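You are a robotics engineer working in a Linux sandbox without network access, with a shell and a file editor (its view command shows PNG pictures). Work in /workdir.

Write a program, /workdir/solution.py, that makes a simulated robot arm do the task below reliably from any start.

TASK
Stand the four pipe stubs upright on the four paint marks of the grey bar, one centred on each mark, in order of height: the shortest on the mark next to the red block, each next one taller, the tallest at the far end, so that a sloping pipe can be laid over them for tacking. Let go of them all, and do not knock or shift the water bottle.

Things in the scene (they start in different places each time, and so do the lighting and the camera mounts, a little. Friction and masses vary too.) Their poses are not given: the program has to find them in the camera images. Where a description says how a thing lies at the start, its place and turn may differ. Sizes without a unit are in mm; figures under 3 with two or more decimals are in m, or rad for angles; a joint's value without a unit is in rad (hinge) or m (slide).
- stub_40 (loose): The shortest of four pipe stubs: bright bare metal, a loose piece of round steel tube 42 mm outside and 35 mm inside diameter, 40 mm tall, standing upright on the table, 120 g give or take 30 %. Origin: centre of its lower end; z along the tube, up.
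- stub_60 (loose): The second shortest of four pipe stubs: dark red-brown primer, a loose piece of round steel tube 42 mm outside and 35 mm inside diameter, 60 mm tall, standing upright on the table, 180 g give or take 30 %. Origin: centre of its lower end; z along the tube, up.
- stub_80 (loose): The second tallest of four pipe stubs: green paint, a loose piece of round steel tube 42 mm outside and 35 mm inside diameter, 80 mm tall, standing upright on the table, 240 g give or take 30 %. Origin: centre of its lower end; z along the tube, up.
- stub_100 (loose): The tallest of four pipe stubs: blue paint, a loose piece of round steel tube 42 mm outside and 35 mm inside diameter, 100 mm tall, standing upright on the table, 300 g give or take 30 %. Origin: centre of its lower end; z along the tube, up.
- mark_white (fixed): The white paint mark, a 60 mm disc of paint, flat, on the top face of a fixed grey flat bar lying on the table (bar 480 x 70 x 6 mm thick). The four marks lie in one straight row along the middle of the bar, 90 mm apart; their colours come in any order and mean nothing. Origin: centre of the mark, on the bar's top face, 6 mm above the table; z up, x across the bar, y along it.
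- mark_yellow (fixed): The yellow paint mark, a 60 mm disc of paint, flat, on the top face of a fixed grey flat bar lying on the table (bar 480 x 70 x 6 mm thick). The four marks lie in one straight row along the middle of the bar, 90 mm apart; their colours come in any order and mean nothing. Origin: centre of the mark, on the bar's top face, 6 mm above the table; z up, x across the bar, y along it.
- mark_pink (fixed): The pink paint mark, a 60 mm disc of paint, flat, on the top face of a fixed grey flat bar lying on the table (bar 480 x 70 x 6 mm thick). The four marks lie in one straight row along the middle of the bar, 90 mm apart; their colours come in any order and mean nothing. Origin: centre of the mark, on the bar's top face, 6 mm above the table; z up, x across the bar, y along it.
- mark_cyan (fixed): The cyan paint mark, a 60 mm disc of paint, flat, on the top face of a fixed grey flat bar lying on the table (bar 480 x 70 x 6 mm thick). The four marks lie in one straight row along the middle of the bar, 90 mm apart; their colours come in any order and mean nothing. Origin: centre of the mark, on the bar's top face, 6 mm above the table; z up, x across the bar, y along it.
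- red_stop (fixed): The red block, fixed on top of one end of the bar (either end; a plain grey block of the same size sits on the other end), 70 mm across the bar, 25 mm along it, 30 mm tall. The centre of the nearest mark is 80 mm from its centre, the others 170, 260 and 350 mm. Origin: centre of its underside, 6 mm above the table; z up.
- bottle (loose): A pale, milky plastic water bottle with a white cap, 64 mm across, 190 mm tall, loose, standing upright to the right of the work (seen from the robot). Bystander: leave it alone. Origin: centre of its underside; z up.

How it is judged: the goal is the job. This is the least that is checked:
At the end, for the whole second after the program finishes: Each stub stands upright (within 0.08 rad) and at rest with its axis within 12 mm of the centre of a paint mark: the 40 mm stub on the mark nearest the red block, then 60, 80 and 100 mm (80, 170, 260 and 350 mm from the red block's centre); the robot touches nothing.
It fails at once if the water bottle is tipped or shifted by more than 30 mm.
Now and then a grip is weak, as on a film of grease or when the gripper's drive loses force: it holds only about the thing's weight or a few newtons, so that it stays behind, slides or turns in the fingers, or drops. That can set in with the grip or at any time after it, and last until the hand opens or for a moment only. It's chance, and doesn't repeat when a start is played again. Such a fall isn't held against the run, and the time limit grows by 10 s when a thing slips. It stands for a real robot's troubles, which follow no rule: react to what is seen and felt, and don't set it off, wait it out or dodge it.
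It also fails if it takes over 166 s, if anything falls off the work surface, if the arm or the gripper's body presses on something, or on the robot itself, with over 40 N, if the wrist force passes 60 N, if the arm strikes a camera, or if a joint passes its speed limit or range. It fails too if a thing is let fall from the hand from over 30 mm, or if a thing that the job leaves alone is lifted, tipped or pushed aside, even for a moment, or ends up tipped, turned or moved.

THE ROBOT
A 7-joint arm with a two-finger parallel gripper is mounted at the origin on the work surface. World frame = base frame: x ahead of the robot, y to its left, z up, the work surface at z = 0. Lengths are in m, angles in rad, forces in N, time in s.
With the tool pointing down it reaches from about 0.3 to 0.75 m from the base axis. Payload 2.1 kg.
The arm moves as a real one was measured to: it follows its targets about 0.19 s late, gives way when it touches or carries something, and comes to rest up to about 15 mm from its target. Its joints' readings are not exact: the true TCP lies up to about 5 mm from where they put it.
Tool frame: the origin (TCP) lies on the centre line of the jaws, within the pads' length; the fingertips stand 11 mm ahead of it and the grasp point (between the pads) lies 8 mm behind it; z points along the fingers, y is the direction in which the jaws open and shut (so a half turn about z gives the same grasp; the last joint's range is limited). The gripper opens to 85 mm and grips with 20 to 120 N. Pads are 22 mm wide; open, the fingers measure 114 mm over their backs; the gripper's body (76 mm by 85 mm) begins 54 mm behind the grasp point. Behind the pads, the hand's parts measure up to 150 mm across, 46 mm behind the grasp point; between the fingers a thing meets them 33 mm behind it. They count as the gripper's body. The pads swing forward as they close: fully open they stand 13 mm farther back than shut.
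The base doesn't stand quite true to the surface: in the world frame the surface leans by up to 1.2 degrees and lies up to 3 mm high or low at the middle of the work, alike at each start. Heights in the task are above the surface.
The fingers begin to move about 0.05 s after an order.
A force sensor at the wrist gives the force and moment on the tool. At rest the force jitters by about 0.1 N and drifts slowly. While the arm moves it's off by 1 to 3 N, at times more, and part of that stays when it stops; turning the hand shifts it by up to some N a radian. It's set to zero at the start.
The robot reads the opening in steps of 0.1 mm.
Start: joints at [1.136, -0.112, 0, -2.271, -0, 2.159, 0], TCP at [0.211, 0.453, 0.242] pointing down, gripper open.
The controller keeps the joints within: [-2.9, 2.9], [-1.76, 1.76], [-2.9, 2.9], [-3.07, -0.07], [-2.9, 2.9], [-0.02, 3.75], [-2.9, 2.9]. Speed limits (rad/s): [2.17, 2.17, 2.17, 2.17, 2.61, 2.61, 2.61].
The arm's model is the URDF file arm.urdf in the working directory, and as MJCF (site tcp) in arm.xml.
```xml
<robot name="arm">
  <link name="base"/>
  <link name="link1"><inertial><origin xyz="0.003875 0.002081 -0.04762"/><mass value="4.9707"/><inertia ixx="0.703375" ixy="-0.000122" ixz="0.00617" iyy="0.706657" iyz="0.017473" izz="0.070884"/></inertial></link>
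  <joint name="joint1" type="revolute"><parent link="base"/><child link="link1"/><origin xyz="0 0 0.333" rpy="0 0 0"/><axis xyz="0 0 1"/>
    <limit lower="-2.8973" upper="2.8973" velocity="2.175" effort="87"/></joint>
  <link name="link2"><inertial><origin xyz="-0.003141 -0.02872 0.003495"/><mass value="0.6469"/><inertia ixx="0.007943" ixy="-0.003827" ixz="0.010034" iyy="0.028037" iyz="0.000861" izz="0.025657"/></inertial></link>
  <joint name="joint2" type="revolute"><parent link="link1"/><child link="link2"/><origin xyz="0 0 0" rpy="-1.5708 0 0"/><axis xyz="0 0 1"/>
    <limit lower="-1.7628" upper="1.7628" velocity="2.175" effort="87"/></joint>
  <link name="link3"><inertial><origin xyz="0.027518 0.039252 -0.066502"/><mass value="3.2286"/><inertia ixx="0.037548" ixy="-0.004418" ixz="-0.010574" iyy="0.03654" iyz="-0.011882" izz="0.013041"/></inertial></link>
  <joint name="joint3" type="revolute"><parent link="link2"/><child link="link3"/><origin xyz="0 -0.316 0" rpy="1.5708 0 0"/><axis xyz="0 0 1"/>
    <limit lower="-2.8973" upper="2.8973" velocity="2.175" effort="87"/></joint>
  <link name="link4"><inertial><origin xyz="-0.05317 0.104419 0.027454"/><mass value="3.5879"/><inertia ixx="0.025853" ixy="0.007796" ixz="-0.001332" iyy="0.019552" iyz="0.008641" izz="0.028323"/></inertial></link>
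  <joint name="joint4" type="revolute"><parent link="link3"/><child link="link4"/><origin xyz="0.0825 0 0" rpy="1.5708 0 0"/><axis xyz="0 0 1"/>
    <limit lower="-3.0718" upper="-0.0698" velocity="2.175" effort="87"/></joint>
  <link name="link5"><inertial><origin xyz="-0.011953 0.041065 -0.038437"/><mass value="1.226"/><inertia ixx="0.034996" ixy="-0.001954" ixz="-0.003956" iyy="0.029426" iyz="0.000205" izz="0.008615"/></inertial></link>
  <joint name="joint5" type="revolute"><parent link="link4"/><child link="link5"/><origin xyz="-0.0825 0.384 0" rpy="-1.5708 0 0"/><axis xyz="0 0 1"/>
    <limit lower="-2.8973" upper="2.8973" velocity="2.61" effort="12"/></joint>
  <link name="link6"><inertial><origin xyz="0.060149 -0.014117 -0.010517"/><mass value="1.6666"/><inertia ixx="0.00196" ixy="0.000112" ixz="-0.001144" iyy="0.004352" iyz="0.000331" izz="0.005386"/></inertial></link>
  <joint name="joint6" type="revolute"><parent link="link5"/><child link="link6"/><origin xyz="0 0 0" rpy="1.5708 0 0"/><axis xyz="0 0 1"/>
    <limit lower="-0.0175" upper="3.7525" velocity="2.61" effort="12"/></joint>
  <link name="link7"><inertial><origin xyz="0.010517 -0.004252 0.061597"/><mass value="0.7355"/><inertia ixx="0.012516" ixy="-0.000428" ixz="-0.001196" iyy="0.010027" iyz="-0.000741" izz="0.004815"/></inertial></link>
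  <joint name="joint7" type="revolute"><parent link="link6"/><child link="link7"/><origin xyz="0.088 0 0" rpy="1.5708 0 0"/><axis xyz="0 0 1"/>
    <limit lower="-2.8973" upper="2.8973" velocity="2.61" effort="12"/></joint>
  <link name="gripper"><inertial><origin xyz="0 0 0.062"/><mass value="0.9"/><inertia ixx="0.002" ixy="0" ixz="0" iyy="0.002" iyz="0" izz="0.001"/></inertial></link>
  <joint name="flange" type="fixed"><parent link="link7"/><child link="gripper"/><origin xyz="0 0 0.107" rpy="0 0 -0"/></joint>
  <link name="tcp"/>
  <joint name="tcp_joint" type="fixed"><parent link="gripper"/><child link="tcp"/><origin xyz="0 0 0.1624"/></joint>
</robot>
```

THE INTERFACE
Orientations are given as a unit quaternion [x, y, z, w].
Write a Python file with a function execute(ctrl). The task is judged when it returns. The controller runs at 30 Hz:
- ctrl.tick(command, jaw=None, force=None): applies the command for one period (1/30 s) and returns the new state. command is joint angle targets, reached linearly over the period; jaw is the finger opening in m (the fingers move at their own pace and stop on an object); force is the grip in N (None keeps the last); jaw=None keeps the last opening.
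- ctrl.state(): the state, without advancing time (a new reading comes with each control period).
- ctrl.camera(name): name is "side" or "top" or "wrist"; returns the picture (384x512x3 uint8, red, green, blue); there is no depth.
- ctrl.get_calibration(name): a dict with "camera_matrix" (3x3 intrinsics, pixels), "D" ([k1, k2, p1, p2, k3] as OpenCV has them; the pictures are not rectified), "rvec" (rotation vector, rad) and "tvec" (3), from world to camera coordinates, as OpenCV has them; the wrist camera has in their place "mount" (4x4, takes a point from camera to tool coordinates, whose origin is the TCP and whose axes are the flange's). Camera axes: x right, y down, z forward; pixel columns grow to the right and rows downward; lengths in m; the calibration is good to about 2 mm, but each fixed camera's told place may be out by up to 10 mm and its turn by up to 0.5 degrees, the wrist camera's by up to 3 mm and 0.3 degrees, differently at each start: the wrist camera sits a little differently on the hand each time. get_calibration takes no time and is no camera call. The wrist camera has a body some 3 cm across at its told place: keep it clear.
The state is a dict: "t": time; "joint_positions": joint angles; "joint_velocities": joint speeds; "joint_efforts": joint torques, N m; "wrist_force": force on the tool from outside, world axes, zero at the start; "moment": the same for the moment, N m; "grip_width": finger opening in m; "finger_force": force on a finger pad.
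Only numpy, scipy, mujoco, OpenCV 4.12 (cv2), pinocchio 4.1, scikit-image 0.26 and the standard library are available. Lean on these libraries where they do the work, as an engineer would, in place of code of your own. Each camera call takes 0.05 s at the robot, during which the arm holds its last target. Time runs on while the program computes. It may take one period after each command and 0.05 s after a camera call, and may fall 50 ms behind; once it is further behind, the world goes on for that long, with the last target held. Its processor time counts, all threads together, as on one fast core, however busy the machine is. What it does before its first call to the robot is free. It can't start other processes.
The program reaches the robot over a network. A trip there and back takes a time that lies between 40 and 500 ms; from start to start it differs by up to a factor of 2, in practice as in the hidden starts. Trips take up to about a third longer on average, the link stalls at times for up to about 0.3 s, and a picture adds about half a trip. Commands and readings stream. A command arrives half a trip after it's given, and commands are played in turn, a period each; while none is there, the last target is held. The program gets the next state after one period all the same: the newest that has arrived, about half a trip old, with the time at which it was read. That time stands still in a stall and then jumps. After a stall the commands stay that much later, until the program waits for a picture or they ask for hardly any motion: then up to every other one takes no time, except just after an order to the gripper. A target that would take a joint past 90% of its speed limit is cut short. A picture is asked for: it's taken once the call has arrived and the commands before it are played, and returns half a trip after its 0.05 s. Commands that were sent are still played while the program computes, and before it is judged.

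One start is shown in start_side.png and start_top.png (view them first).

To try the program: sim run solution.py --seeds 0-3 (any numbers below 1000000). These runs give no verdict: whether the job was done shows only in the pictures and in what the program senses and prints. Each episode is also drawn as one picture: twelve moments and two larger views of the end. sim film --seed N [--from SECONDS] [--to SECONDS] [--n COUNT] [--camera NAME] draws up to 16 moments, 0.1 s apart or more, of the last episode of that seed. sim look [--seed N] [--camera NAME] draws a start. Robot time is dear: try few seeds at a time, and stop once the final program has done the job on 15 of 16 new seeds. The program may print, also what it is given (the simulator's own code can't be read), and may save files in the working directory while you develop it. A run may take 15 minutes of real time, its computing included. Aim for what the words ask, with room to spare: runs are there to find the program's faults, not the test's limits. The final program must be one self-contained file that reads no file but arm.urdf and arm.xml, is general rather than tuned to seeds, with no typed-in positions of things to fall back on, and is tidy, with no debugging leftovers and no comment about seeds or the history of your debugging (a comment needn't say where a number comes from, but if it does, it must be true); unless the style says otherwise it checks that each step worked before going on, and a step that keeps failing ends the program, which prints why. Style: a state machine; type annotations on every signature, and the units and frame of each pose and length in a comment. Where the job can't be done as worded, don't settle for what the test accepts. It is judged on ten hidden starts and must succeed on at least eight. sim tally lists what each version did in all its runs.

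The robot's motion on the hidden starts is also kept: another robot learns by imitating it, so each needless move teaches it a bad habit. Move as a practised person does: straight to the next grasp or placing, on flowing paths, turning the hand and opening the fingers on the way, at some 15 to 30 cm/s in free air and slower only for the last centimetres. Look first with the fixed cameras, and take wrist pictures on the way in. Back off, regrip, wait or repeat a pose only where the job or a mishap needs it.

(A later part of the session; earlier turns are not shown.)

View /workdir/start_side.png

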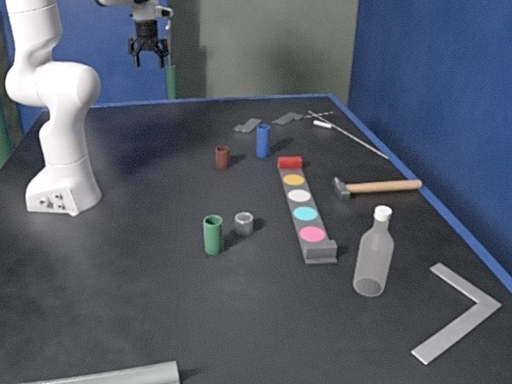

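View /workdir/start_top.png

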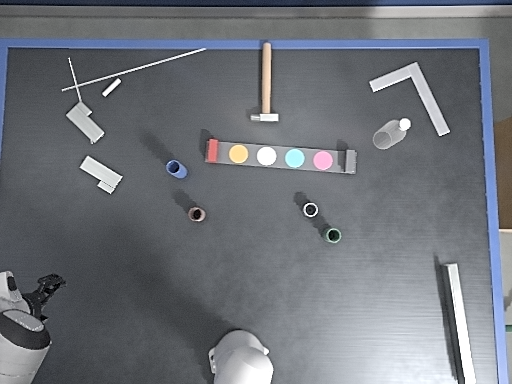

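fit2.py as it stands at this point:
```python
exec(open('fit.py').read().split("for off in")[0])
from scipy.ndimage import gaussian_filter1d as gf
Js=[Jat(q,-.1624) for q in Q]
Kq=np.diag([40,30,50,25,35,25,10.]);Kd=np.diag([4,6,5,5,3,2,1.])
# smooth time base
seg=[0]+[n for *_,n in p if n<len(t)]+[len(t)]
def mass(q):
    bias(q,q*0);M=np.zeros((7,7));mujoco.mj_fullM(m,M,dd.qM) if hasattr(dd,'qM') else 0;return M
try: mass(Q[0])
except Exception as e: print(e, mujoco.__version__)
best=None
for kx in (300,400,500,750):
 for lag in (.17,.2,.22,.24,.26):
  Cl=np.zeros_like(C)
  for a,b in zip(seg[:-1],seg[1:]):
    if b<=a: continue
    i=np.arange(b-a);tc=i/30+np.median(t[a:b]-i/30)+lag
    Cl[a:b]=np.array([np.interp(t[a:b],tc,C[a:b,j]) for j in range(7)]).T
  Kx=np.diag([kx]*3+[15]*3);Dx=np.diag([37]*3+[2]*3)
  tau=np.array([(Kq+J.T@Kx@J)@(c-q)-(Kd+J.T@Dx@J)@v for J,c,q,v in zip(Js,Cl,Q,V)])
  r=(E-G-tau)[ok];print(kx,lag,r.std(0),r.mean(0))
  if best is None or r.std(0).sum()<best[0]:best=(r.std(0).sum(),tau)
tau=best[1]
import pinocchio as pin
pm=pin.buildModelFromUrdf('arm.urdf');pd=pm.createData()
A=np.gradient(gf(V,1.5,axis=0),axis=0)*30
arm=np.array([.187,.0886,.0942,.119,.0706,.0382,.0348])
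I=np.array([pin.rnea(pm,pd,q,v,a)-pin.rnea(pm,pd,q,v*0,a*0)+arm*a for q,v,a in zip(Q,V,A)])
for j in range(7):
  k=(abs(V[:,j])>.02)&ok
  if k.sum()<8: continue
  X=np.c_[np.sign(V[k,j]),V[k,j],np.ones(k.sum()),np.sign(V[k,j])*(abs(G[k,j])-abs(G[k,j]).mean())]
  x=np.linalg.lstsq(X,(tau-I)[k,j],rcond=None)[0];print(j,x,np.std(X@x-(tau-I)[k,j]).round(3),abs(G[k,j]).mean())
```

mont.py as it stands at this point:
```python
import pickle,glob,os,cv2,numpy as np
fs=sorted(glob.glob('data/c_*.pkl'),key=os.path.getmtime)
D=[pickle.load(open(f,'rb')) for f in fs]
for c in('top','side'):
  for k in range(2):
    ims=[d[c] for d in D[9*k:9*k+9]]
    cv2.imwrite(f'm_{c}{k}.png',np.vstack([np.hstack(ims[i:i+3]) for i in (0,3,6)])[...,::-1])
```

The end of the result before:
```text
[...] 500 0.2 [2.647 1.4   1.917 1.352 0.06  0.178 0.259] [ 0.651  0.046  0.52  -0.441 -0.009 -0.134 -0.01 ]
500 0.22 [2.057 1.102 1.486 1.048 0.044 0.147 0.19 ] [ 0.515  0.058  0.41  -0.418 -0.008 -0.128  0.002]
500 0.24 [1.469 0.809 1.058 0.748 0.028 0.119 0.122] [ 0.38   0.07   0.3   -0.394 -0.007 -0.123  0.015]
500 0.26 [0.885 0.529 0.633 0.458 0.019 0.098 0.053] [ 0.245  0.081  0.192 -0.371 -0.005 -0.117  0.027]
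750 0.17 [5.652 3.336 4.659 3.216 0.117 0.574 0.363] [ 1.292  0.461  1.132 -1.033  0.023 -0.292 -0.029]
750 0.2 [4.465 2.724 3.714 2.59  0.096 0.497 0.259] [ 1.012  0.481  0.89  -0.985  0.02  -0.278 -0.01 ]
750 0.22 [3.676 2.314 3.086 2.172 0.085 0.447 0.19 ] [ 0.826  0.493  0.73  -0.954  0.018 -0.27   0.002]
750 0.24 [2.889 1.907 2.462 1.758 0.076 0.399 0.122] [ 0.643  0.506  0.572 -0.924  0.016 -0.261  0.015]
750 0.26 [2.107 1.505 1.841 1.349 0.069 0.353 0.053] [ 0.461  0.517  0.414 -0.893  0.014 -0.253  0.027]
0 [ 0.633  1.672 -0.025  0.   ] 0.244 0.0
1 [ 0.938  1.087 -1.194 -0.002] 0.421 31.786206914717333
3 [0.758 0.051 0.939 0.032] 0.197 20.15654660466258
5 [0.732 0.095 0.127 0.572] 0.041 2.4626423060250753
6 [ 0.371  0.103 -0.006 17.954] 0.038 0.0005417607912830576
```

```bash
cd /workdir; sed -i 's/(300,400,500,750)/(360,380,400)/;s/(.17,.2,.22,.24,.26)/(.26,.27,.28,.29)/;/^try: mass/d;/^except Exc/d' fit2.py; python3 fit2.py
```

```text
360 0.26 [0.264 0.193 0.167 0.134 0.02  0.059 0.053] [ 0.124 -0.163  0.067 -0.079 -0.016 -0.041  0.027]
360 0.27 [0.177 0.259 0.257 0.219 0.013 0.059 0.021] [ 0.071 -0.158  0.027 -0.07  -0.015 -0.039  0.033]
360 0.28 [0.326 0.355 0.394 0.327 0.013 0.064 0.021] [ 0.018 -0.153 -0.013 -0.06  -0.013 -0.037  0.039]
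360 0.29 [0.543 0.463 0.542 0.442 0.02  0.073 0.053] [-0.035 -0.148 -0.053 -0.051 -0.012 -0.035  0.045]
380 0.26 [0.336 0.183 0.155 0.119 0.017 0.042 0.053] [ 0.142 -0.128  0.085 -0.121 -0.015 -0.052  0.027]
380 0.27 [0.168 0.216 0.185 0.17  0.01  0.043 0.021] [ 0.087 -0.123  0.043 -0.111 -0.013 -0.05   0.033]
380 0.28 [0.254 0.302 0.316 0.274 0.013 0.051 0.021] [ 0.032 -0.118  0.001 -0.101 -0.012 -0.048  0.039]
380 0.29 [0.471 0.408 0.47  0.391 0.021 0.063 0.053] [-0.023 -0.113 -0.041 -0.091 -0.011 -0.046  0.045]
400 0.26 [0.419 0.207 0.198 0.144 0.014 0.031 0.053] [ 0.159 -0.093  0.103 -0.163 -0.013 -0.063  0.027]
400 0.27 [0.204 0.194 0.136 0.138 0.009 0.033 0.021] [ 0.102 -0.088  0.059 -0.152 -0.012 -0.061  0.033]
400 0.28 [0.19  0.256 0.242 0.226 0.013 0.043 0.021] [ 0.045 -0.083  0.015 -0.142 -0.011 -0.059  0.039]
400 0.29 [0.4   0.357 0.399 0.343 0.022 0.057 0.053] [-0.012 -0.078 -0.029 -0.132 -0.009 -0.057  0.045]
0 [0.62  0.498 0.031 0.   ] 0.257 0.0
1 [ 0.881  0.695 -1.17  -0.004] 0.405 31.786206914717333
3 [ 0.692 -0.405  0.921  0.038] 0.241 20.15654660466258
5 [ 0.745 -0.045  0.121  0.63 ] 0.046 2.4626423060250753
6 [ 0.33   0.068 -0.033  4.63 ] 0.01 0.0005417607912830576
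```

```bash
cd /workdir; cat > solution.py <<'E'
"""Stand four pipe stubs on the paint marks of a bar, in order of height.

The fixed cameras give the layout. A wrist picture on the way in to each grasp and each
placing gives the last millimetres, and the wrist force tells when a stub is down.

Conventions: lengths in m, angles in rad, forces in N, times in s. Points and poses are in the
world (base) frame unless marked "tool frame" (origin at the TCP, z along the fingers, y along
the jaws' travel). A pose is a 4x4 matrix that takes tool coordinates to world coordinates.
"""
from __future__ import annotations

import itertools
from collections import deque
from dataclasses import dataclass, field
from enum import Enum, auto
from typing import Any, Callable, Iterable

import cv2
import mujoco
import numpy as np
from scipy.optimize import linear_sum_assignment
from scipy.spatial.transform import Rotation

cv2.setNumThreads(1)
Array = np.ndarray
Reading = dict[str, Any]

DT = 1 / 30                      # control period, s
UP = np.array([0.0, 0.0, 1.0])

# The things' sizes, m.
R_OUTER, R_BORE = 0.021, 0.0175
MARK_RADIUS = 0.030
MARK_OFFSETS = np.array([-0.135, -0.045, 0.045, 0.135])   # along the bar, from its middle
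BLOCK_OFFSET, BLOCK_TOP, BAR_TOP = 0.215, 0.036, 0.006
BOTTLE_RADIUS, BOTTLE_HEIGHT, CAP_RADIUS = 0.032, 0.190, 0.015
CLUTTER_HEIGHT = 0.025           # assumed for tools and offcuts lying on the table
WORK_AREA = np.array([[0.22, -0.62], [0.82, 0.58]])       # searched x-y box, m

# The hand.
JAW_OPEN, JAW_LOST = 0.075, 0.034        # opening to pass round a stub; less holds no stub, m
GRIP_FORCE = 60.0                        # N
FINGERTIP = 0.011                        # tool-frame z of the shut fingertips, m
HOVER = 0.035                            # gap below the hand or its load at a wrist picture, m
FREE_SPEED, RISE_SPEED, NEAR_SPEED, TOUCH_SPEED = 0.27, 0.18, 0.11, 0.03   # m/s
TURN_SPEED = 1.1                         # rad/s
TOUCH_FORCE = 3.5                        # rise in upward force that means "down", N
PLACE_TOLERANCE = 0.009                  # stub axis to mark centre, m
MAX_TRIES = 5                            # grasps of one stub
TIME_LIMIT = 158.0                       # s


class Failure(Exception):
    """A step cannot be done; the message says why."""


# --------------------------------------------------------------------------------- geometry

def unit(v: Array) -> Array:
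    return v / np.maximum(np.linalg.norm(v, axis=-1, keepdims=True), 1e-9)


def heading(angle: float | Array) -> Array:
    """Level unit vector(s) at an angle from x about z."""
    return np.stack([np.cos(angle), np.sin(angle), np.zeros_like(angle)], axis=-1)


def hand_pose(position: Array, yaw: float, lean: float = 0.0) -> Array:
    """Hand pointing down with tool x at `yaw`, then leaning its wrist towards tool x."""
    pose = np.eye(4)
    pose[:3, :3] = Rotation.from_euler("ZYX", [yaw, lean, np.pi]).as_matrix()
    pose[:3, 3] = position
    return pose


def moved(pose: Array, step: Array) -> Array:
    """The pose shifted by a world-frame step."""
    result = pose.copy()
    result[:3, 3] += step
    return result


def apply(pose: Array, points: Array) -> Array:
    return points @ pose[:3, :3].T + pose[:3, 3]


def twist(target: Array, pose: Array) -> Array:
    """World-frame shift (m) and rotation vector (rad) that take `pose` to `target`."""
    turn = cv2.Rodrigues(target[:3, :3] @ pose[:3, :3].T)[0].ravel()
    return np.concatenate([target[:3, 3] - pose[:3, 3], turn])


def grid(*axes: Iterable[float]) -> Array:
    """Every combination of the axes' values, one per row."""
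    return np.stack(np.meshgrid(*axes, indexing="ij"), axis=-1).reshape(-1, len(axes))


def glide(poses: list[Array], speeds: list[float], blend: float = 0.5) -> Array:
    """A pose per period along straight legs, with ends and corners rounded over `blend` s."""
    knots = np.array([twist(pose, poses[0]) for pose in poses])
    legs = np.diff(knots, axis=0)
    durations = np.maximum(np.linalg.norm(legs[:, :3], axis=1) / speeds,
                           np.linalg.norm(legs[:, 3:], axis=1) / TURN_SPEED)
    times = np.concatenate([[0.0], np.cumsum(durations + 1e-6)])
    window = np.hanning(round(blend / DT) + 1)[1:-1]
    pad = (len(window) - 1) * DT
    clock = np.arange(-pad, times[-1] + pad + DT, DT)
    steps = np.column_stack([np.convolve(np.interp(clock, times, column), window / window.sum(),
                                         "valid") for column in knots.T])
    path = np.tile(poses[0], (len(steps), 1, 1))
    path[:, :3, 3] += steps[:, :3]
    path[:, :3, :3] = Rotation.from_rotvec(steps[:, 3:]).as_matrix() @ poses[0][:3, :3]
    return path


# ------------------------------------------------------------------------------------ scene

@dataclass
class Stub:
    name: str
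    length: float                # m
    weight: float                # nominal, N
    tint: Array                  # direction of its paint in log-RGB chroma; zero for bare metal
    centre: Array = field(default_factory=lambda: np.zeros(3))   # middle of the tube
    axis: Array = field(default_factory=UP.copy)                 # towards the upper end
    placed: bool = False
    tries: int = 0

    @property
    def standing(self) -> bool:
        return bool(self.axis[2] > 0.9)

    @property
    def top(self) -> Array:
        return self.centre + self.axis * self.length / 2

    @property
    def grasp_depth(self) -> float:
        """TCP below the upper end, m; the fingertips stay well off the table."""
        return min(0.028, self.length - 0.020)

    def cylinders(self) -> Array:
        """Upright cylinders (x, y, radius, top z) that cover the stub."""
        if self.standing:
            return np.array([[*self.centre[:2], R_OUTER, self.top[2]]])
        spots = self.centre + np.outer(np.linspace(-1, 1, 3) * (self.length / 2 - 0.012), self.axis)
        return np.array([[x, y, R_OUTER + 0.004, z + R_OUTER] for x, y, z in spots])


def make_stubs() -> list[Stub]:
    """The stubs, shortest first: stub i belongs on mark i."""
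    return [Stub("40 mm stub", 0.040, 1.2, np.zeros(3)),
            Stub("60 mm stub", 0.060, 1.8, unit(np.array([0.8, -0.3, -0.5]))),
            Stub("80 mm stub", 0.080, 2.4, unit(np.array([-0.6, 0.8, -0.2]))),
            Stub("100 mm stub", 0.100, 2.9, unit(np.array([-0.6, -0.2, 0.8])))]


@dataclass
class Bar:
    middle: Array                # centre of the top face
    angle: float                 # direction away from the red block

    @property
    def marks(self) -> Array:
        """Centres of the marks, from the red block on."""
        return self.middle + np.outer(MARK_OFFSETS, heading(self.angle))

    def cylinders(self) -> Array:
        """Upright cylinders (x, y, radius, top z) that cover the two end blocks."""
        spots = grid([-BLOCK_OFFSET, BLOCK_OFFSET], np.linspace(-0.025, 0.025, 4)) @ np.array(
            [heading(self.angle), heading(self.angle + np.pi / 2)]) + self.middle
        return np.array([[x, y, 0.015, z + BLOCK_TOP - BAR_TOP] for x, y, z in spots])

    def distance(self, points: Array) -> Array:
        """Level distance of points from the bar's outline, 0 on the bar."""
        axes = np.array([heading(self.angle), heading(self.angle + np.pi / 2)])[:, :2]
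        local = np.abs((points[..., :2] - self.middle[:2]) @ axes.T)
        return np.linalg.norm(np.maximum(local - [0.240, 0.035], 0), axis=-1)


# ----------------------------------------------------------------------------------- vision

class View:
    """A picture, with the means to look world points up in it."""

    def __init__(self, picture: Array, calibration: dict[str, Any], hand: Array | None = None) -> None:
        """`hand` is the tool's pose when the wrist camera took the picture."""
        if hand is None:
            self.to_camera = np.eye(4)
            self.to_camera[:3, :3] = Rotation.from_rotvec(np.array(calibration["rvec"])).as_matrix()
            self.to_camera[:3, 3] = calibration["tvec"]
        else:
            self.to_camera = np.linalg.inv(hand @ np.asarray(calibration["mount"]))
        self.eye = np.linalg.inv(self.to_camera)[:3, 3]
        self.matrix = np.asarray(calibration["camera_matrix"])
        self.radial = np.asarray(calibration["D"])[[0, 1, 4]]
        self.log = np.log(cv2.GaussianBlur(picture.astype(np.float32), (0, 0), 0.7) + 20)

    def pixels(self, points: Array) -> tuple[Array, Array]:
        """Columns and rows of world points."""
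        x, y, z = self.to_camera[:3, :3] @ points.reshape(-1, 3).T + self.to_camera[:3, 3:]
        x, y = x / z, y / z
        r2 = np.minimum(x * x + y * y, 1.5)
        gain = 1 + r2 * (self.radial[0] + r2 * (self.radial[1] + r2 * self.radial[2]))
        return ((self.matrix[0, 0] * x * gain + self.matrix[0, 2]).reshape(points.shape[:-1]),
                (self.matrix[1, 1] * y * gain + self.matrix[1, 2]).reshape(points.shape[:-1]))

    def colours(self, points: Array) -> Array:
        """Log-RGB at an (m, n, 3) array of world points."""
        columns, rows = self.pixels(points)
        return cv2.remap(self.log, columns.astype(np.float32), rows.astype(np.float32),
                         cv2.INTER_LINEAR, borderMode=cv2.BORDER_REPLICATE)

    def pixel_size(self, point: Array) -> float:
        """Width of a pixel at a world point, m."""
        return float(apply(self.to_camera, point)[2] / self.matrix[0, 0])

    def across(self, points: Array, normals: Array, reach: float) -> Array:
        """Log-RGB `reach` m behind edge points less that as far ahead along their normals."""
        return self.colours(points - reach * normals) - self.colours(points + reach * normals)


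class Plan:
    """A picture resampled on a level plane: rows run along x and columns along y."""

    def __init__(self, view: View, box: Array, height: float, step: float) -> None:
        """`box` holds the lowest and the highest x-y corner; `step` is the cell size, m."""
        xs, ys = (np.arange(low, high, step) for low, high in box.T)
        self.step = step
        self.points = grid(xs, ys, [height]).reshape(len(xs), len(ys), 3)
        self.log = view.colours(self.points)

    def circles(self, r_bright: float, r_dark: float, count: int) -> list[tuple[Array, float]]:
        """Centres and scores of the best spots that are brighter at one radius than at another."""
        grey = np.maximum.reduce(cv2.split(self.log))

        def shifted(offset: Array) -> Array:
            shift = np.array([[1, 0, offset[1] / self.step], [0, 1, offset[0] / self.step]])
            return cv2.warpAffine(grey, shift, grey.shape[::-1], borderMode=cv2.BORDER_REPLICATE)

        contrast = np.array([shifted(ray * r_bright) - shifted(ray * r_dark)
                             for ray in heading(np.arange(12) * np.pi / 6)])
        score = contrast.mean(axis=0) - contrast.std(axis=0)
        found = []
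        for _ in range(count):
            _, best, _, (column, row) = cv2.minMaxLoc(score)
            found.append((self.points[row, column], best))
            cv2.circle(score, (column, row), round(r_bright / self.step), -9.0, -1)
        return found


def box_round(point: Array, reach: float) -> Array:
    return np.array([point[:2] - reach, point[:2] + reach])


def climb(score: Callable[[Array], Array], start: Array, steps: Array,
          rounds: int = 9) -> tuple[Array, float]:
    """Maximise a score that rates many parameter rows at once, by a shrinking pattern search."""
    pattern = grid(*[[0, -1, 1]] * len(start))
    for _ in range(rounds):
        rows = start + pattern * steps
        scores = score(rows)
        start, steps = rows[scores.argmax()], steps * 0.72
    return start, float(scores.max())


def chroma(log_rgb: Array) -> Array:
    return log_rgb - log_rgb.mean(axis=-1, keepdims=True)


def tube_score(view: View, centres: Array, axes: Array, length: float) -> Array:
    """For each guess of a tube's pose, how well its visible outline lies on edges (0 to 1)."""
    sight = view.eye - centres
    along = np.sum(sight * axes, axis=1, keepdims=True)
    front = unit(sight - along * axes)[:, None]
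    side = np.cross(axes[:, None], front)
    limb = np.arccos(R_OUTER / np.maximum(np.sum(sight[:, None] * front, axis=2), R_OUTER))
    near = (np.where(along > 0, axes, -axes) * length / 2)[:, None]
    open_end = np.abs(along) > length / 2 + 0.025

    def rays(angles: Array) -> Array:
        return np.cos(angles)[..., None] * front + np.sin(angles)[..., None] * side

    angles = (np.arange(20)[None] - 9.5) * np.pi / 10
    ring, arc = rays(angles), rays(limb * np.linspace(-0.85, 0.85, 8))
    flanks = rays(limb * np.repeat([-1, 1], 5))
    stations = np.tile(np.linspace(-0.8, 0.8, 5), 2)[:, None]
    outward = unit(near)
    points = np.concatenate([near + R_OUTER * ring, near + R_BORE * ring, R_OUTER * arc - near,
                             R_OUTER * flanks + stations * near], axis=1) + centres[:, None]
    tangents = np.concatenate([np.cross(outward, ring)] * 2 + [np.cross(outward, arc),
                              np.broadcast_to(outward, flanks.shape)], axis=1)
    normals = unit(np.cross(tangents, points - view.eye))
    seen = np.concatenate([open_end | (np.abs(angles) < limb), np.repeat(open_end, 20, axis=1),
                           np.repeat(limb > 0.3, 18, axis=1)], axis=1)
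    contrast = np.abs(view.across(points, normals, view.pixel_size(centres[0]))) @ np.ones(3) / 3
    return np.sum(seen * contrast / (contrast + 0.15), axis=1) / seen.sum(axis=1)


def tint_of(view: View, centre: Array, axis: Array, length: float) -> Array:
    """Chroma of a tube in a picture, less that of the picture as a whole."""
    spots = centre + grid(*[[-0.008, 0.008]] * 3) + np.linspace(-0.3, 0.3, 5)[:, None, None] * length * axis
    return (np.median(chroma(view.colours(spots)), axis=(0, 1))
            - np.median(chroma(view.log[::8, ::8]), axis=(0, 1)))


def likeness(stub: Stub, tint: Array, vivid: float) -> float:
    """How well a chroma suits a stub (-1 to 1); paint has a chroma of at least `vivid`."""
    strength = min(np.linalg.norm(tint) / vivid, 1.0)
    return float(unit(tint) @ stub.tint * strength if stub.tint.any() else 1 - strength)


def fit_standing(view: View, stub: Stub, reach: float) -> Array | None:
    """The centre of an upright stub within `reach` m of its supposed place in a wrist picture."""
    plan = Plan(view, box_round(stub.centre, reach + R_OUTER), stub.top[2], 0.001)
    fits = []
    for rim, _ in plan.circles(0.0192, 0.0150, 2 if reach < 0.05 else 5):
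        ray = (rim - view.eye) / (rim - view.eye)[2]
        basis = np.array([[1, 0, 0], [0, 1, 0], ray])
        start = rim - UP * stub.length / 2
        shift, score = climb(
            lambda rows: tube_score(view, start + rows @ basis, np.tile(UP, (len(rows), 1)), stub.length),
            np.zeros(3), np.array([0.001, 0.001, 0.005]))
        centre = start + shift @ basis
        like = likeness(stub, tint_of(view, centre, UP, stub.length), 0.16)
        print("   standing", stub.name, ((centre - stub.centre) * 1e3).round(1), round(score, 2), round(like, 2))  # DEV
        if score > 0.42 and like > 0.3:
            fits.append((score, centre))
            if score > 0.55:
                break
    return max(fits, key=lambda fit: fit[0])[1] if fits else None


def fit_held(view: View, hand: Array, stub: Stub, top: Array) -> tuple[Array, Array] | None:
    """Upper end and axis (tool frame) of the stub in the jaws, which was gripped with its end at `top`."""
    def tube(rows: Array) -> tuple[Array, Array]:
        """Rows hold the upper end (tool frame) and the turn about the jaws' axis."""
        return rows[:, :3], np.column_stack([np.sin(rows[:, 3]), 0 * rows[:, 3], -np.cos(rows[:, 3])])

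    def score(rows: Array) -> Array:
        ends, axes = tube(rows)
        return tube_score(view, apply(hand, ends - axes * stub.length / 2), axes @ hand[:3, :3].T,
                          stub.length)

    close = grid(np.arange(-4, 5) * 0.0012, np.arange(-2, 3) * 0.0012, [-0.003, 0, 0.003], [0])
    wide = grid(np.arange(-7, 8) * 0.002, [-0.002, 0, 0.002], np.arange(-3, 12) * 0.003,
                np.arange(-3, 4) * 0.12)
    for offsets, enough in ((close, 0.50), (wide, 0.40)):
        rows = np.append(top, 0) + offsets
        fits = [climb(score, row, np.array([0.0008, 0.0006, 0.0015, 0.03]), 7)
                for row in rows[np.argsort(-score(rows))[:1 if offsets is close else 4]]]
        best, quality = max(fits, key=lambda fit: fit[1])
        print("   held", (best * 1e3).round(1), round(quality, 2))  # DEV
        if quality > enough:
            ends, axes = tube(best[None])
            return ends[0], axes[0]
    return None


def fit_marks(view: View, bar: Bar, index: int) -> Bar | None:
    """The bar fitted to whatever shows of its marks in a wrist picture taken over mark `index`."""
    rays = np.tile(heading(np.arange(36) * np.pi / 18), (4, 1))
    offsets = np.repeat(MARK_OFFSETS - MARK_OFFSETS[index], 36)[:, None]
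    pivot = bar.marks[index]
    sight = (pivot - view.eye) / (pivot - view.eye)[2]
    basis = np.array([[1, 0, 0], [0, 1, 0], sight])

    def support(rows: Array, reach: float) -> Array:
        """Rows hold the mark's shift along x, y and the line of sight, and the bar's turn."""
        points = (pivot + (rows[:, :3] @ basis)[:, None] + MARK_RADIUS * rays
                  + offsets * heading(bar.angle + rows[:, 3:]))
        contrast = np.clip(view.across(points, rays, reach) @ np.ones(3) / 3, 0, None)
        return np.sum(np.tanh(contrast / 0.25), axis=1) - (rows[:, 2] / 0.008) ** 2

    rows = grid(*[np.arange(-7, 8) * 0.0025] * 2, [0], [0])
    best, _ = climb(lambda rows: support(rows, 0.002), rows[support(rows, 0.0025).argmax()],
                    np.array([0.001, 0.001, 0.004, 0.005]), 3)
    best, quality = climb(lambda rows: support(rows, view.pixel_size(pivot)), best,
                          np.array([0.0008, 0.0008, 0.002, 0.004]), 6)
    print("   marks", (best * 1e3).round(1), round(quality, 1))  # DEV
    if quality < 14:
        return None
    angle = bar.angle + best[3]
    return Bar(pivot + best[:3] @ basis - MARK_OFFSETS[index] * heading(angle), angle)


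def find_bar(top: View) -> Bar:
    """The row of four bright discs, directed away from the redder end block."""
    discs = Plan(top, WORK_AREA, BAR_TOP, 0.003).circles(0.025, 0.034, 6)
    rows = []
    for four in itertools.combinations(discs, 4):
        points = np.array([point for point, _ in four])
        middle = points.mean(axis=0)
        along = np.linalg.svd(points - middle)[2][0]
        bar = Bar(middle, float(np.arctan2(along[1], along[0])))
        rows.append((np.abs(points[np.argsort(points @ along)] - bar.marks).max(), bar))
    misfit, bar = min(rows, key=lambda row: row[0])
    blocks = bar.cylinders()[:, [0, 1, 3]].reshape(2, -1, 3)
    patches = blocks[:, :, None] + grid(*[[-0.006, 0, 0.006]] * 2, [0])
    red = chroma(top.colours(patches.reshape(2, -1, 3)))[..., 0].mean(axis=1)
    if misfit > 0.008 or abs(red[0] - red[1]) < 0.1:
        raise Failure("the top camera does not show the four marks and the red block")
    return bar if red[0] > red[1] else Bar(bar.middle, bar.angle + np.pi)


def find_bottle(top: View, side: View, bar: Bar) -> Array:
    """The centre of the bottle's cap: a small disc that is white in both fixed cameras."""
    def whiteness(view: View, points: Array) -> float:
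        return float(view.colours(points[None]).min(axis=2).max())

    right_half = np.array([WORK_AREA[0], [WORK_AREA[1, 0], bar.middle[1]]])
    caps = Plan(top, right_half, BOTTLE_HEIGHT, 0.003).circles(0.7 * CAP_RADIUS, 1.3 * CAP_RADIUS, 12)
    slack = grid(np.linspace(-0.02, 0.02, 5), [0], np.linspace(-0.025, 0.015, 5))
    rated = [(score + whiteness(top, point[None]) + whiteness(side, point + slack), point)
             for point, score in caps if score > 0.04]
    print("   caps", sorted([round(r, 2) for r, _ in rated])[::-1][:3])  # DEV
    if not rated:
        raise Failure("the fixed cameras do not show the bottle")
    return max(rated, key=lambda cap: cap[0])[1]


def find_standing(top: View, stubs: list[Stub]) -> list[Stub]:
    """Place the stubs that show as rings from above, told apart by colour; return the others."""
    rims = [point for point, score in Plan(top, WORK_AREA, 0.07, 0.002).circles(0.0195, 0.012, 6)
            if score > 0.25]
    if not rims:
        return list(stubs)
    rays = heading(np.arange(16) * np.pi / 8)
    table = np.median(chroma(top.log[::8, ::8]), axis=(0, 1))
    tints = [np.median(chroma(top.colours((rim + 0.019 * rays)[None])), axis=(0, 1)) - table for rim in rims]
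    likes = np.array([[likeness(stub, tint, 0.06) for tint in tints] for stub in stubs])
    missing = list(stubs)
    for row, column in zip(*linear_sum_assignment(likes, maximize=True)):
        stub, ray = stubs[row], rims[column] - top.eye
        print("   ring", stub.name, rims[column].round(3), likes[:, column].round(2), tints[column].round(3))  # DEV
        stub.centre = top.eye + ray * (stub.length - top.eye[2]) / ray[2] - UP * stub.length / 2
        stub.axis = UP.copy()
        missing = [other for other in missing if other is not stub]
    return missing


def find_clutter(top: View, bar: Bar, stubs: list[Stub]) -> Array:
    """Cylinders (x, y, radius, top z) on whatever else lies on the table, brighter than it."""
    plan = Plan(top, WORK_AREA, CLUTTER_HEIGHT / 2, 0.006)
    grey = (plan.log.mean(axis=2) * 40).astype(np.uint8)
    bright = cv2.subtract(grey, cv2.medianBlur(grey, 31)) > 8
    points = plan.points[::2, ::2][bright[::2, ::2]]
    keep = bar.distance(points) > 0.008
    for stub in stubs:
        keep &= np.linalg.norm(points[:, :2] - stub.centre[:2], axis=1) > R_OUTER + 0.012 + 0.2 * stub.length
    return np.column_stack([points[keep, :2], np.tile([0.006, CLUTTER_HEIGHT], (keep.sum(), 1))])


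# -------------------------------------------------------------------------------------- arm

class Arm:
    """Kinematics, and path following that cancels the soft servo's lag, friction and sag."""

    # The servo acts as a spring and damper in the joints plus one at the flange (SI units).
    JOINT_SPRING = np.diag([40.0, 30, 50, 25, 35, 25, 10])
    JOINT_DAMPER = np.diag([4.0, 6, 5, 5, 3, 2, 1])
    FLANGE_SPRING = np.diag([400.0, 400, 400, 15, 15, 15])
    FLANGE_DAMPER = np.diag([37.0, 37, 37, 2, 2, 2])
    FRICTION = np.array([0.65, 0.90, 0.60, 0.70, 0.60, 0.72, 0.32])   # N m
    SAG = 2.2                    # weight at the hand that the servo leaves uncarried, N
    FLANGE = 0.1624              # behind the TCP, m
    MAX_JOINT_SPEED = 1.5        # rad/s

    def __init__(self, ctrl: Any) -> None:
        self.model = mujoco.MjModel.from_xml_path("arm.xml")
        self.model.opt.gravity[:] = 0
        self.data = mujoco.MjData(self.model)
        self.ctrl = ctrl
        self.reading: Reading = ctrl.state()
        self.joints = np.array(self.reading["joint_positions"])   # where the arm should be
        self.pose = self.forward(self.joints)
        self.speed = np.zeros(7)
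        self.sliding = np.zeros(7)            # share of each joint's friction being fed, -1 to 1
        self.trim = np.zeros(6)               # learnt correction: shift and rotation vector
        self.load = 0.0                       # weight in the hand, N
        self.carried = 0.0                    # weight being fed forward, N
        self.recent: deque[Array] = deque([self.pose], maxlen=30)
        self.order: dict[str, float] = {}

    def forward(self, joints: Array) -> Array:
        self.data.qpos[:] = joints
        mujoco.mj_kinematics(self.model, self.data)
        pose = np.eye(4)
        pose[:3, :3], pose[:3, 3] = self.data.site_xmat[0].reshape(3, 3), self.data.site_xpos[0]
        return pose

    def jacobian(self, point: Array) -> Array:
        """Jacobian of a point on the hand, at the joints last given to `forward`."""
        mujoco.mj_comPos(self.model, self.data)
        result = np.zeros((6, 7))
        mujoco.mj_jac(self.model, self.data, result[:3], result[3:], np.array(point), self.model.nbody - 1)
        return result

    def solve(self, path: Array, joints: Array | None = None) -> Array | None:
        """Joint angles along a path of poses, or None if it leaves the arm's reach."""
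        joints = self.joints if joints is None else joints
        low, high = self.model.jnt_range.T
        result = []
        for target in path:
            for iteration in range(8):
                pose = self.forward(joints)
                error = twist(target, pose)
                if iteration and np.abs(error).max() < 3e-4:
                    break
                jacobian = self.jacobian(pose[:3, 3])
                inverse = jacobian.T @ np.linalg.inv(jacobian @ jacobian.T + 1e-5 * np.eye(6))
                untwist = -0.05 * joints * [0, 0, 1, 0, 0.3, 0, 0] * (iteration == 0)
                joints = joints + untwist + inverse @ (error - jacobian @ untwist)
            else:
                return None
            if np.any(joints < low + 0.07) or np.any(joints > high - 0.07):
                return None
            result.append(joints)
        return np.array(result)

    @property
    def measured(self) -> Array:
        return self.forward(self.reading["joint_positions"])

    def jaw(self, opening: float) -> None:
        """Order an opening (m), which goes out with the next command."""
        self.order = {"jaw": opening, "force": GRIP_FORCE}

    def step(self, joints: Array, speed: Array, acceleration: Array, learn: bool) -> None:
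        """Send the target that makes the servo pull the arm along this motion."""
        self.joints, self.speed, self.pose = joints, speed, self.forward(joints)
        at_tcp = self.jacobian(self.pose[:3, 3])
        at_flange = self.jacobian(self.pose[:3, 3] - self.FLANGE * self.pose[:3, 2])
        spring = self.JOINT_SPRING + at_flange.T @ self.FLANGE_SPRING @ at_flange
        damper = self.JOINT_DAMPER + at_flange.T @ self.FLANGE_DAMPER @ at_flange
        self.data.qvel[:], self.data.qacc[:] = speed, acceleration
        mujoco.mj_inverse(self.model, self.data)
        self.sliding = np.clip(self.sliding + np.clip(speed / 0.02, -0.5, 0.5), -1, 1)
        self.carried += np.clip(self.load - self.carried, -0.4, 0.4)
        torque = (self.data.qfrc_inverse + damper @ speed + self.FRICTION * self.sliding
                  + at_tcp[2] * (self.SAG + self.carried))
        command = joints + np.linalg.solve(spring, torque) + np.linalg.pinv(at_tcp, 1e-2) @ self.trim
        self.reading = self.ctrl.tick(command, **self.order)
        self.order = {}
        if self.reading["t"] > TIME_LIMIT:
            raise Failure("out of time")
        # Readings come late, so the error is taken from the nearest of the recent poses.
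        self.recent.append(self.pose)
        if learn:
            measured = self.measured
            gaps = np.linalg.norm((np.array(self.recent) - measured)[:, :3] * [0.1, 0.1, 0.1, 1], axis=(1, 2))
            error = twist(self.recent[int(gaps.argmin())], measured)
            self.trim = np.clip(self.trim + 0.03 * error, -0.02, 0.02)

    def follow(self, path: Array, stop: Callable[[], bool] | None = None, learn: bool = True) -> bool:
        """Move along a path of poses; if `stop` comes true, brake and return False."""
        joints = self.solve(path)
        if joints is None:
            raise Failure("a move leaves the arm's reach")
        joints = np.vstack([self.joints, joints, joints[-1], joints[-1]])
        haste = np.abs(np.diff(joints, axis=0)).max() / DT / self.MAX_JOINT_SPEED
        if haste > 1:
            clock = np.linspace(0, len(joints) - 1, round(len(joints) * haste))
            joints = np.column_stack([np.interp(clock, np.arange(len(joints)), c) for c in joints.T])
        speeds = np.gradient(joints, DT, axis=0)
        accelerations = np.gradient(speeds, DT, axis=0)
        for row in zip(joints[1:], speeds[1:], accelerations[1:]):
            self.step(*row, learn)
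            if stop is not None and stop():
                self.brake()
                return False
        return True

    def brake(self) -> None:
        speed = self.speed
        count = int(np.ceil(np.abs(speed).max() / 0.1))
        for left in reversed(range(count)):
            self.step(self.joints + speed * left / count * DT, speed * left / count, -speed / count / DT, False)

    def wait(self, seconds: float, until: Callable[[], bool] | None = None) -> bool:
        """Hold still for a time, or until a condition comes true; return whether it did."""
        for _ in range(round(seconds / DT)):
            self.step(self.joints, np.zeros(7), np.zeros(7), False)
            if until is not None and until():
                return True
        return False

    def look(self, camera: str) -> View:
        picture = self.ctrl.camera(camera)
        self.reading = self.ctrl.state()
        return View(picture, self.ctrl.get_calibration(camera), self.measured if camera == "wrist" else None)


# --------------------------------------------------------------------------------- clearance

def hand_points(camera: Array) -> Array:
    """Points on the outside of the open hand, its camera and the wrist (tool frame)."""
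    back = JAW_OPEN / 2 + 0.0145
    fingers = grid([-0.011, 0.011], [-back, -JAW_OPEN / 2, JAW_OPEN / 2, back], [FINGERTIP - 0.003, -0.012])
    links = [grid([-0.018, 0, 0.018], [-y, y], [z])
             for y, z in ((back + 0.004, -0.028), (0.066, -0.041), (0.075, -0.054), (0.070, -0.080))]
    palm = grid([-0.018, 0.018], [-0.03, 0, 0.03], [-0.043])
    body = grid([-0.038, 0, 0.038], [-0.043, -0.02, 0.02, 0.043], [-0.062, -0.115])
    lens = camera + grid(*[[-0.018, 0.018]] * 3)
    wrist = [radius * heading(np.arange(12) * np.pi / 6) + UP * z
             for radius, z in ((0.055, -0.162), (0.085, -0.190), (0.135, -0.240))]
    return np.vstack([fingers, *links, palm, body, lens, *wrist])


def stub_points(stub: Stub, hand: Array) -> Array:
    """Points on the outside of a stub, in the tool frame of a hand at the given pose."""
    across = np.linalg.svd(stub.axis[None])[2][1:]
    ring = R_OUTER * heading(np.arange(8) * np.pi / 4)[:, :2] @ across
    points = stub.centre + ring + np.linspace(-0.5, 0.5, 3)[:, None, None] * stub.length * stub.axis
    return apply(np.linalg.inv(hand), points.reshape(-1, 3))


def gaps(poses: Array, points: Array, cylinders: Array) -> Array:
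    """Least distance of tool-frame points from each upright cylinder: (poses, cylinders), m."""
    x, y, z = (poses[:, :3, :3] @ points.T + poses[:, :3, 3:]).astype(np.float32).transpose(1, 0, 2)[:, :, None]
    cx, cy, radius, top = cylinders.astype(np.float32).T[..., None]
    return np.maximum(np.sqrt((x - cx) ** 2 + (y - cy) ** 2) - radius, z - top).min(axis=2)


def within(cylinders: Array, points: Array, reach: float) -> Array:
    """The cylinders that some of the points come within `reach` of, seen from above."""
    distance = np.linalg.norm(cylinders[:, None, :2] - points[:, :2], axis=2).min(axis=1)
    return cylinders[distance - cylinders[:, 2] < reach]


# -------------------------------------------------------------------------------------- job

class State(Enum):
    SURVEY = auto()
    CHOOSE = auto()
    APPROACH = auto()
    GRASP = auto()
    CARRY = auto()
    SET_DOWN = auto()
    RELEASE = auto()
    VERIFY = auto()
    SEARCH = auto()
    RESURVEY = auto()
    STAND_UP = auto()
    DONE = auto()


class Job:
    """The state machine: each state is a method that returns the next state."""

    def __init__(self, ctrl: Any) -> None:
        self.arm = Arm(ctrl)
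        self.home = self.arm.pose
        self.hand = hand_points(np.asarray(ctrl.get_calibration("wrist")["mount"])[:3, 3])
        self.stubs = make_stubs()
        self.index = 0                        # of the stub being handled, and of its mark
        self.bar = Bar(np.zeros(3), 0.0)
        self.fixtures = np.zeros((0, 4))      # cylinders round the bottle and the clutter
        self.shift: Array | None = None       # wrist camera's fix less the top camera's
        self.exit = np.zeros(3)               # step that takes the hand clear of what it is at
        self.held_top = np.zeros(3)           # upper end of the gripped stub, tool frame
        self.held_axis = -UP                  # its axis, tool frame
        self.grasp_yaw = self.place_yaw = 0.0

    @property
    def stub(self) -> Stub:
        return self.stubs[self.index]

    def run(self) -> None:
        state = State.SURVEY
        while state is not State.DONE:
            print(f"{self.arm.reading['t']:.2f}", state.name, self.stub.name)  # DEV
            state = getattr(self, state.name.lower())()

    # Planning

    def obstacles(self, stubs: Iterable[Stub]) -> Array:
        """Cylinders round the given stubs, the end blocks, the bottle, clutter and the arm's base."""
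        return np.vstack([*(stub.cylinders() for stub in stubs), self.bar.cylinders(), self.fixtures,
                          [0.0, 0.0, 0.14, 0.5]])

    def others(self) -> Array:
        return self.obstacles(stub for stub in self.stubs if stub is not self.stub)

    def best_yaw(self, tcp: Array, cylinders: Array, square: float, stiffness: float) -> tuple[float, float]:
        """The yaw near `square` that leaves the hand room at a TCP position, and its cost (as m of path)."""
        turns = np.radians(np.arange(-90, 91, 15))
        poses = np.array([hand_pose(tcp, square + turn) for turn in turns])
        cost = stiffness * np.abs(turns)
        near = within(cylinders, tcp[None], 0.11)
        if len(near):
            cost += 1500 * np.maximum(0.022 - gaps(poses, self.hand, near).min(axis=1), 0) ** 2
        return float(square + turns[cost.argmin()]), float(cost.min())

    @property
    def square_yaw(self) -> float:
        """Jaws along the bar, with the camera on the robot's side."""
        return self.bar.angle % np.pi - np.pi / 2

    def rate(self, index: int, placed: frozenset[int]) -> tuple[float, float, float]:
        """Cost, grasp yaw and placing yaw of moving a stub once those in `placed` are on their marks."""
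        stub, marks = self.stubs[index], self.bar.marks
        rest = [Stub(s.name, s.length, s.weight, s.tint, marks[i] + UP * s.length / 2) if i in placed else s
                for i, s in enumerate(self.stubs) if i != index]
        cylinders = self.obstacles(rest)
        place_yaw, place_cost = self.best_yaw(marks[index] + UP * (stub.length - stub.grasp_depth),
                                              cylinders, self.square_yaw, 0.12)
        grasp_yaw, grasp_cost = self.best_yaw(stub.top - UP * stub.grasp_depth, cylinders, self.square_yaw, 0.05)
        loose = np.vstack([other.cylinders() for other in rest])
        in_way = within(loose, np.linspace(stub.centre, marks[index], 20), R_OUTER + 0.02)
        on_mark = within(loose, marks[index][None], R_OUTER + 0.004)
        return place_cost + grasp_cost + 1.5 * in_way[:, 3].sum() + 10 * len(on_mark), grasp_yaw, place_yaw

    def route(self, goal: Array, cylinders: Array, points: Array, start: Array | None = None) -> Array:
        """The shortest clear path to a pose: out along `exit`, then over or round what is in the way."""
        start = self.arm.pose if start is None else start
        clear = moved(start, self.exit)
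        line = goal[:3, 3] - clear[:3, 3]
        sideways = unit(np.cross(UP, line))
        halfway = glide([clear, goal], [FREE_SPEED], 2 * DT)
        halfway = halfway[len(halfway) // 2]
        halfway[:3, 3] = clear[:3, 3] + line / 2
        cylinders = within(cylinders, np.linspace(start[:3, 3], goal[:3, 3], 8), 0.22)
        lowest = min(apply(pose, points)[:, 2].min() for pose in (clear, goal))
        cylinders = cylinders[(cylinders[:, 3] > lowest - 0.015) | (cylinders[:, 3] > CLUTTER_HEIGHT)]
        ends = gaps(np.array([start, goal]), points, cylinders).min(axis=0)
        margins = np.minimum(np.where(cylinders[:, 3] > 0.05, 0.020, 0.008), ends - 0.004)

        rises = np.array([0, 0.02, 0.04, 0.07, 0.10, 0.14, 0.19])
        options = grid(rises, rises, [0, -0.035, 0.035, -0.07, 0.07])
        lengths = (np.hypot(np.linalg.norm(line[:2]), 2 * options[:, 2]) + 0.8 * options[:, :2].sum(axis=1)
                   + 0.3 * np.abs(options[:, 2]) + 0.3 * np.abs(line[2] + options[:, 1] - options[:, 0]))
        for first, last, bow in options[np.argsort(lengths)]:
            path = glide([start, moved(clear, UP * first), moved(halfway, UP * (first + last) / 2 + sideways * bow),
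                          moved(goal, UP * last), goal], [RISE_SPEED, FREE_SPEED, FREE_SPEED, RISE_SPEED])
            if np.all(gaps(path[::3], points, cylinders) > margins):
                print("   route", first, last, bow)  # DEV
                return path
        raise Failure("no clear way for the hand")

    def travel(self, goal: Array) -> None:
        """Take the empty hand to a pose, opening it on the way."""
        self.arm.jaw(JAW_OPEN)
        self.arm.follow(self.route(goal, self.obstacles(self.stubs), self.hand))
        self.exit = np.zeros(3)

    def dropped(self) -> bool:
        return bool(self.arm.reading["grip_width"] < JAW_LOST)

    def close_jaws(self) -> bool:
        """Wait for the closing fingers to stop; return whether they hold a stub."""
        widths: deque[tuple[float, float]] = deque(maxlen=3)

        def stopped() -> bool:
            time, width = self.arm.reading["t"], self.arm.reading["grip_width"]
            if not widths or time > widths[-1][0]:
                widths.append((time, width))
            return len(widths) == 3 and width < JAW_OPEN - 0.01 and widths[0][1] - width < 0.0005

        self.arm.wait(2.0, stopped)
        print("   grip", self.arm.reading["grip_width"], self.arm.reading["finger_force"])  # DEV
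        return bool(abs(self.arm.reading["grip_width"] - 2 * R_OUTER) < 0.005)

    # States

    def survey(self) -> State:
        """Find everything with the fixed cameras."""
        for _ in range(3):
            top, side = self.arm.look("top"), self.arm.look("side")
            self.bar = find_bar(top)
            missing = find_standing(top, self.stubs)
            if not missing:
                cap = find_bottle(top, side, self.bar)
                self.fixtures = np.vstack([[*cap[:2], BOTTLE_RADIUS + 0.008, BOTTLE_HEIGHT + 0.005],
                                           find_clutter(top, self.bar, self.stubs)])
                return State.CHOOSE
        raise Failure(f"the top camera does not show the {missing[0].name}")

    def choose(self) -> State:
        """Pick the next stub: the first of the order with the least travel and the most room."""
        waiting = [i for i, stub in enumerate(self.stubs) if not stub.placed]
        if not waiting:
            return State.VERIFY
        ratings: dict[tuple[int, frozenset[int]], tuple[float, float, float]] = {}

        def cost(order: tuple[int, ...]) -> float:
            total, position = 0.0, self.arm.pose[:3, 3]
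            for count, index in enumerate(order):
                key = (index, frozenset(order[:count]))
                if key not in ratings:
                    ratings[key] = self.rate(*key)
                total += ratings[key][0] + np.linalg.norm(self.stubs[index].centre[:2] - position[:2])
                position = self.bar.marks[index]
            return total

        self.index = min(itertools.permutations(waiting), key=cost)[0]
        _, self.grasp_yaw, self.place_yaw = ratings[self.index, frozenset()]
        print("   chose", self.stub.name, np.round(ratings[self.index, frozenset()], 2))  # DEV
        return State.APPROACH

    def approach(self) -> State:
        """Bring the hand over the stub and fix the stub's place with the wrist camera."""
        stub = self.stub
        stub.tries += 1
        if stub.tries > MAX_TRIES:
            raise Failure(f"the {stub.name} is not on its mark after {MAX_TRIES} tries")
        self.travel(hand_pose(stub.top + UP * HOVER, self.grasp_yaw))
        centre = fit_standing(self.arm.look("wrist"), stub, 0.03)
        if centre is None:
            return State.RESURVEY
        if self.shift is None:
            self.shift = (centre - stub.centre) * [1, 1, 0]
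            self.bar.middle = self.bar.middle + self.shift
            self.fixtures[:, :2] += self.shift[:2]
            for other in self.stubs:
                other.centre = other.centre + self.shift
        stub.centre = centre
        return State.GRASP

    def grasp(self) -> State:
        """Come down round the stub and grip its upper end."""
        arm, stub = self.arm, self.stub
        goal = hand_pose(stub.top - UP * stub.grasp_depth, self.grasp_yaw)
        above = moved(goal, UP * (stub.grasp_depth + 0.012))
        self.exit = UP * (stub.grasp_depth + FINGERTIP + 0.012)
        rest = arm.reading["wrist_force"]
        if not arm.follow(glide([arm.pose, above, goal], [NEAR_SPEED] * 2, 0.4),
                          lambda: np.linalg.norm(arm.reading["wrist_force"] - rest) > 10):
            print(f"The hand met something on its way down to the {stub.name}.")
            return State.SEARCH
        arm.jaw(0.0)
        if not self.close_jaws():
            print(f"The fingers missed the {stub.name}.")
            return State.SEARCH
        print("   grasp err", (twist(goal, arm.measured) * 1e3).round(1), (arm.trim * 1e3).round(1))  # DEV
        self.held_top = apply(np.linalg.inv(arm.measured), stub.top) * [1, 0, 1]
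        self.held_axis = -UP
        return State.CARRY

    def placing_pose(self) -> Array:
        """The hand's pose with the gripped stub upright on its mark."""
        pose = hand_pose(np.zeros(3), self.place_yaw, -np.arcsin(self.held_axis[0]))
        return moved(pose, self.bar.marks[self.index] + UP * self.stub.length - apply(pose, self.held_top))

    def carry(self) -> State:
        """Lift the stub and bring it over its mark."""
        arm = self.arm
        points = np.vstack([self.hand, stub_points(self.stub, arm.pose)])
        path = self.route(moved(self.placing_pose(), UP * HOVER), self.others(), points)
        self.exit = np.zeros(3)
        arm.load = self.stub.weight
        return State.SET_DOWN if arm.follow(path, self.dropped) else State.SEARCH

    def set_down(self) -> State:
        """See where the mark is and how the stub sits in the jaws; lower it until it bears."""
        arm, stub = self.arm, self.stub
        view = arm.look("wrist")
        if self.dropped():
            return State.SEARCH
        held = fit_held(view, arm.measured, stub, self.held_top)
        if held is not None:
            self.held_top, self.held_axis = held
        self.bar = fit_marks(view, self.bar, self.index) or self.bar
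        goal = self.placing_pose()
        rest = arm.reading["wrist_force"][2]

        def bearing() -> bool:
            return bool(arm.reading["wrist_force"][2] - rest > TOUCH_FORCE or self.dropped())

        path = glide([arm.pose, moved(goal, UP * 0.014), moved(goal, UP * 0.005), moved(goal, -UP * 0.006)],
                     [NEAR_SPEED, NEAR_SPEED, TOUCH_SPEED], 0.4)
        down = not arm.follow(path, bearing, learn=False) or arm.wait(0.6, bearing)
        print("   down", down, (twist(goal, arm.measured) * 1e3).round(1), (arm.trim * 1e3).round(1), (arm.reading["wrist_force"][2] - rest).round(1))  # DEV
        if self.dropped():
            return State.SEARCH
        stub.centre = apply(arm.measured, self.held_top - self.held_axis * stub.length / 2)
        return State.RELEASE

    def release(self) -> State:
        """Stop pressing and open the fingers."""
        arm, stub = self.arm, self.stub
        arm.load = 0.0
        arm.jaw(JAW_OPEN)
        arm.follow(glide([arm.pose, moved(arm.pose, UP * (arm.measured[2, 3] - arm.pose[2, 3]))],
                         [NEAR_SPEED], 0.15), learn=False)
        if not arm.wait(2.0, lambda: arm.reading["grip_width"] > 2 * R_OUTER + 0.006):
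            raise Failure("the fingers do not open")
        stub.placed = True
        self.exit = UP * (stub.top[2] - arm.pose[2, 3] + FINGERTIP + 0.015)
        return State.CHOOSE

    def verify(self) -> State:
        """Draw back to where the wrist camera shows the whole row, and check each stub."""
        self.travel(hand_pose(self.bar.middle + UP * 0.21, self.square_yaw))
        view = self.arm.look("wrist")
        self.bar = fit_marks(view, self.bar, 1) or self.bar
        for stub, mark in zip(self.stubs, self.bar.marks):
            centre = fit_standing(view, stub, 0.025)
            if centre is not None:
                print(f"{stub.name}: {1e3 * np.linalg.norm((centre - mark)[:2]):.1f} mm from its mark's centre")
        return State.DONE

    def search(self) -> State:
        raise Failure("lost")

    def resurvey(self) -> State:
        raise Failure("resurvey")


def execute(ctrl: Any) -> None:
    try:
        Job(ctrl).run()
    except Failure as reason:
        print(f"Stopped: {reason}.")
E
cat > wrap.txt <<'E'

_execute=execute
def execute(ctrl):
    import pickle,hashlib,time
    np.set_printoptions(suppress=True,linewidth=170)
    L={'ticks':[],'pics':[],'cal':{c:ctrl.get_calibration(c) for c in('top','side','wrist')}}
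    class P:
        def tick(s,q,**k):
            r=ctrl.tick(q,**k);L['ticks'].append((np.array(q),r,k,J[0].arm.joints.copy()));return r
        def state(s): return ctrl.state()
        def get_calibration(s,n): return ctrl.get_calibration(n)
        def camera(s,n):
            im=ctrl.camera(n);j=J[0];import copy
            L['pics'].append((n,im,ctrl.state(),len(L['ticks']),dict(index=j.index,held_top=j.held_top.copy(),bar=(j.bar.middle.copy(),j.bar.angle),stubs=[(x.centre.copy(),x.axis.copy()) for x in j.stubs])));return im
    J=[]
    try:
        J.append(globals().get('DevJob',Job)(P()));J[0].run()
    except Failure as e: print('Stopped',e)
    finally:
        h=hashlib.md5(np.array(L['cal']['top']['rvec']).tobytes()).hexdigest()[:5];print('log',h)
        pickle.dump(L,open(f'/workdir/data/r_{h}.pkl','wb'))
E
cat > off.py <<'E'
import pickle,glob,time,numpy as np
from solution import *
np.set_printoptions(suppress=True,linewidth=170)
for f in sorted(glob.glob('data/c_*.pkl')):
    d=pickle.load(open(f,'rb'));t=time.process_time();top=View(d['top'],d['cal_top']);side=View(d['side'],d['cal_side'])
    bar=find_bar(top);st=make_stubs();m=find_standing(top,st);cap=find_bottle(top,side,bar);cl=find_clutter(top,bar,st)
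    print(f,bar.middle.round(3),round(bar.angle,2),m,cap.round(3),len(cl),round(time.process_time()-t,2))
E
OMP_NUM_THREADS=1 python3 off.py
```

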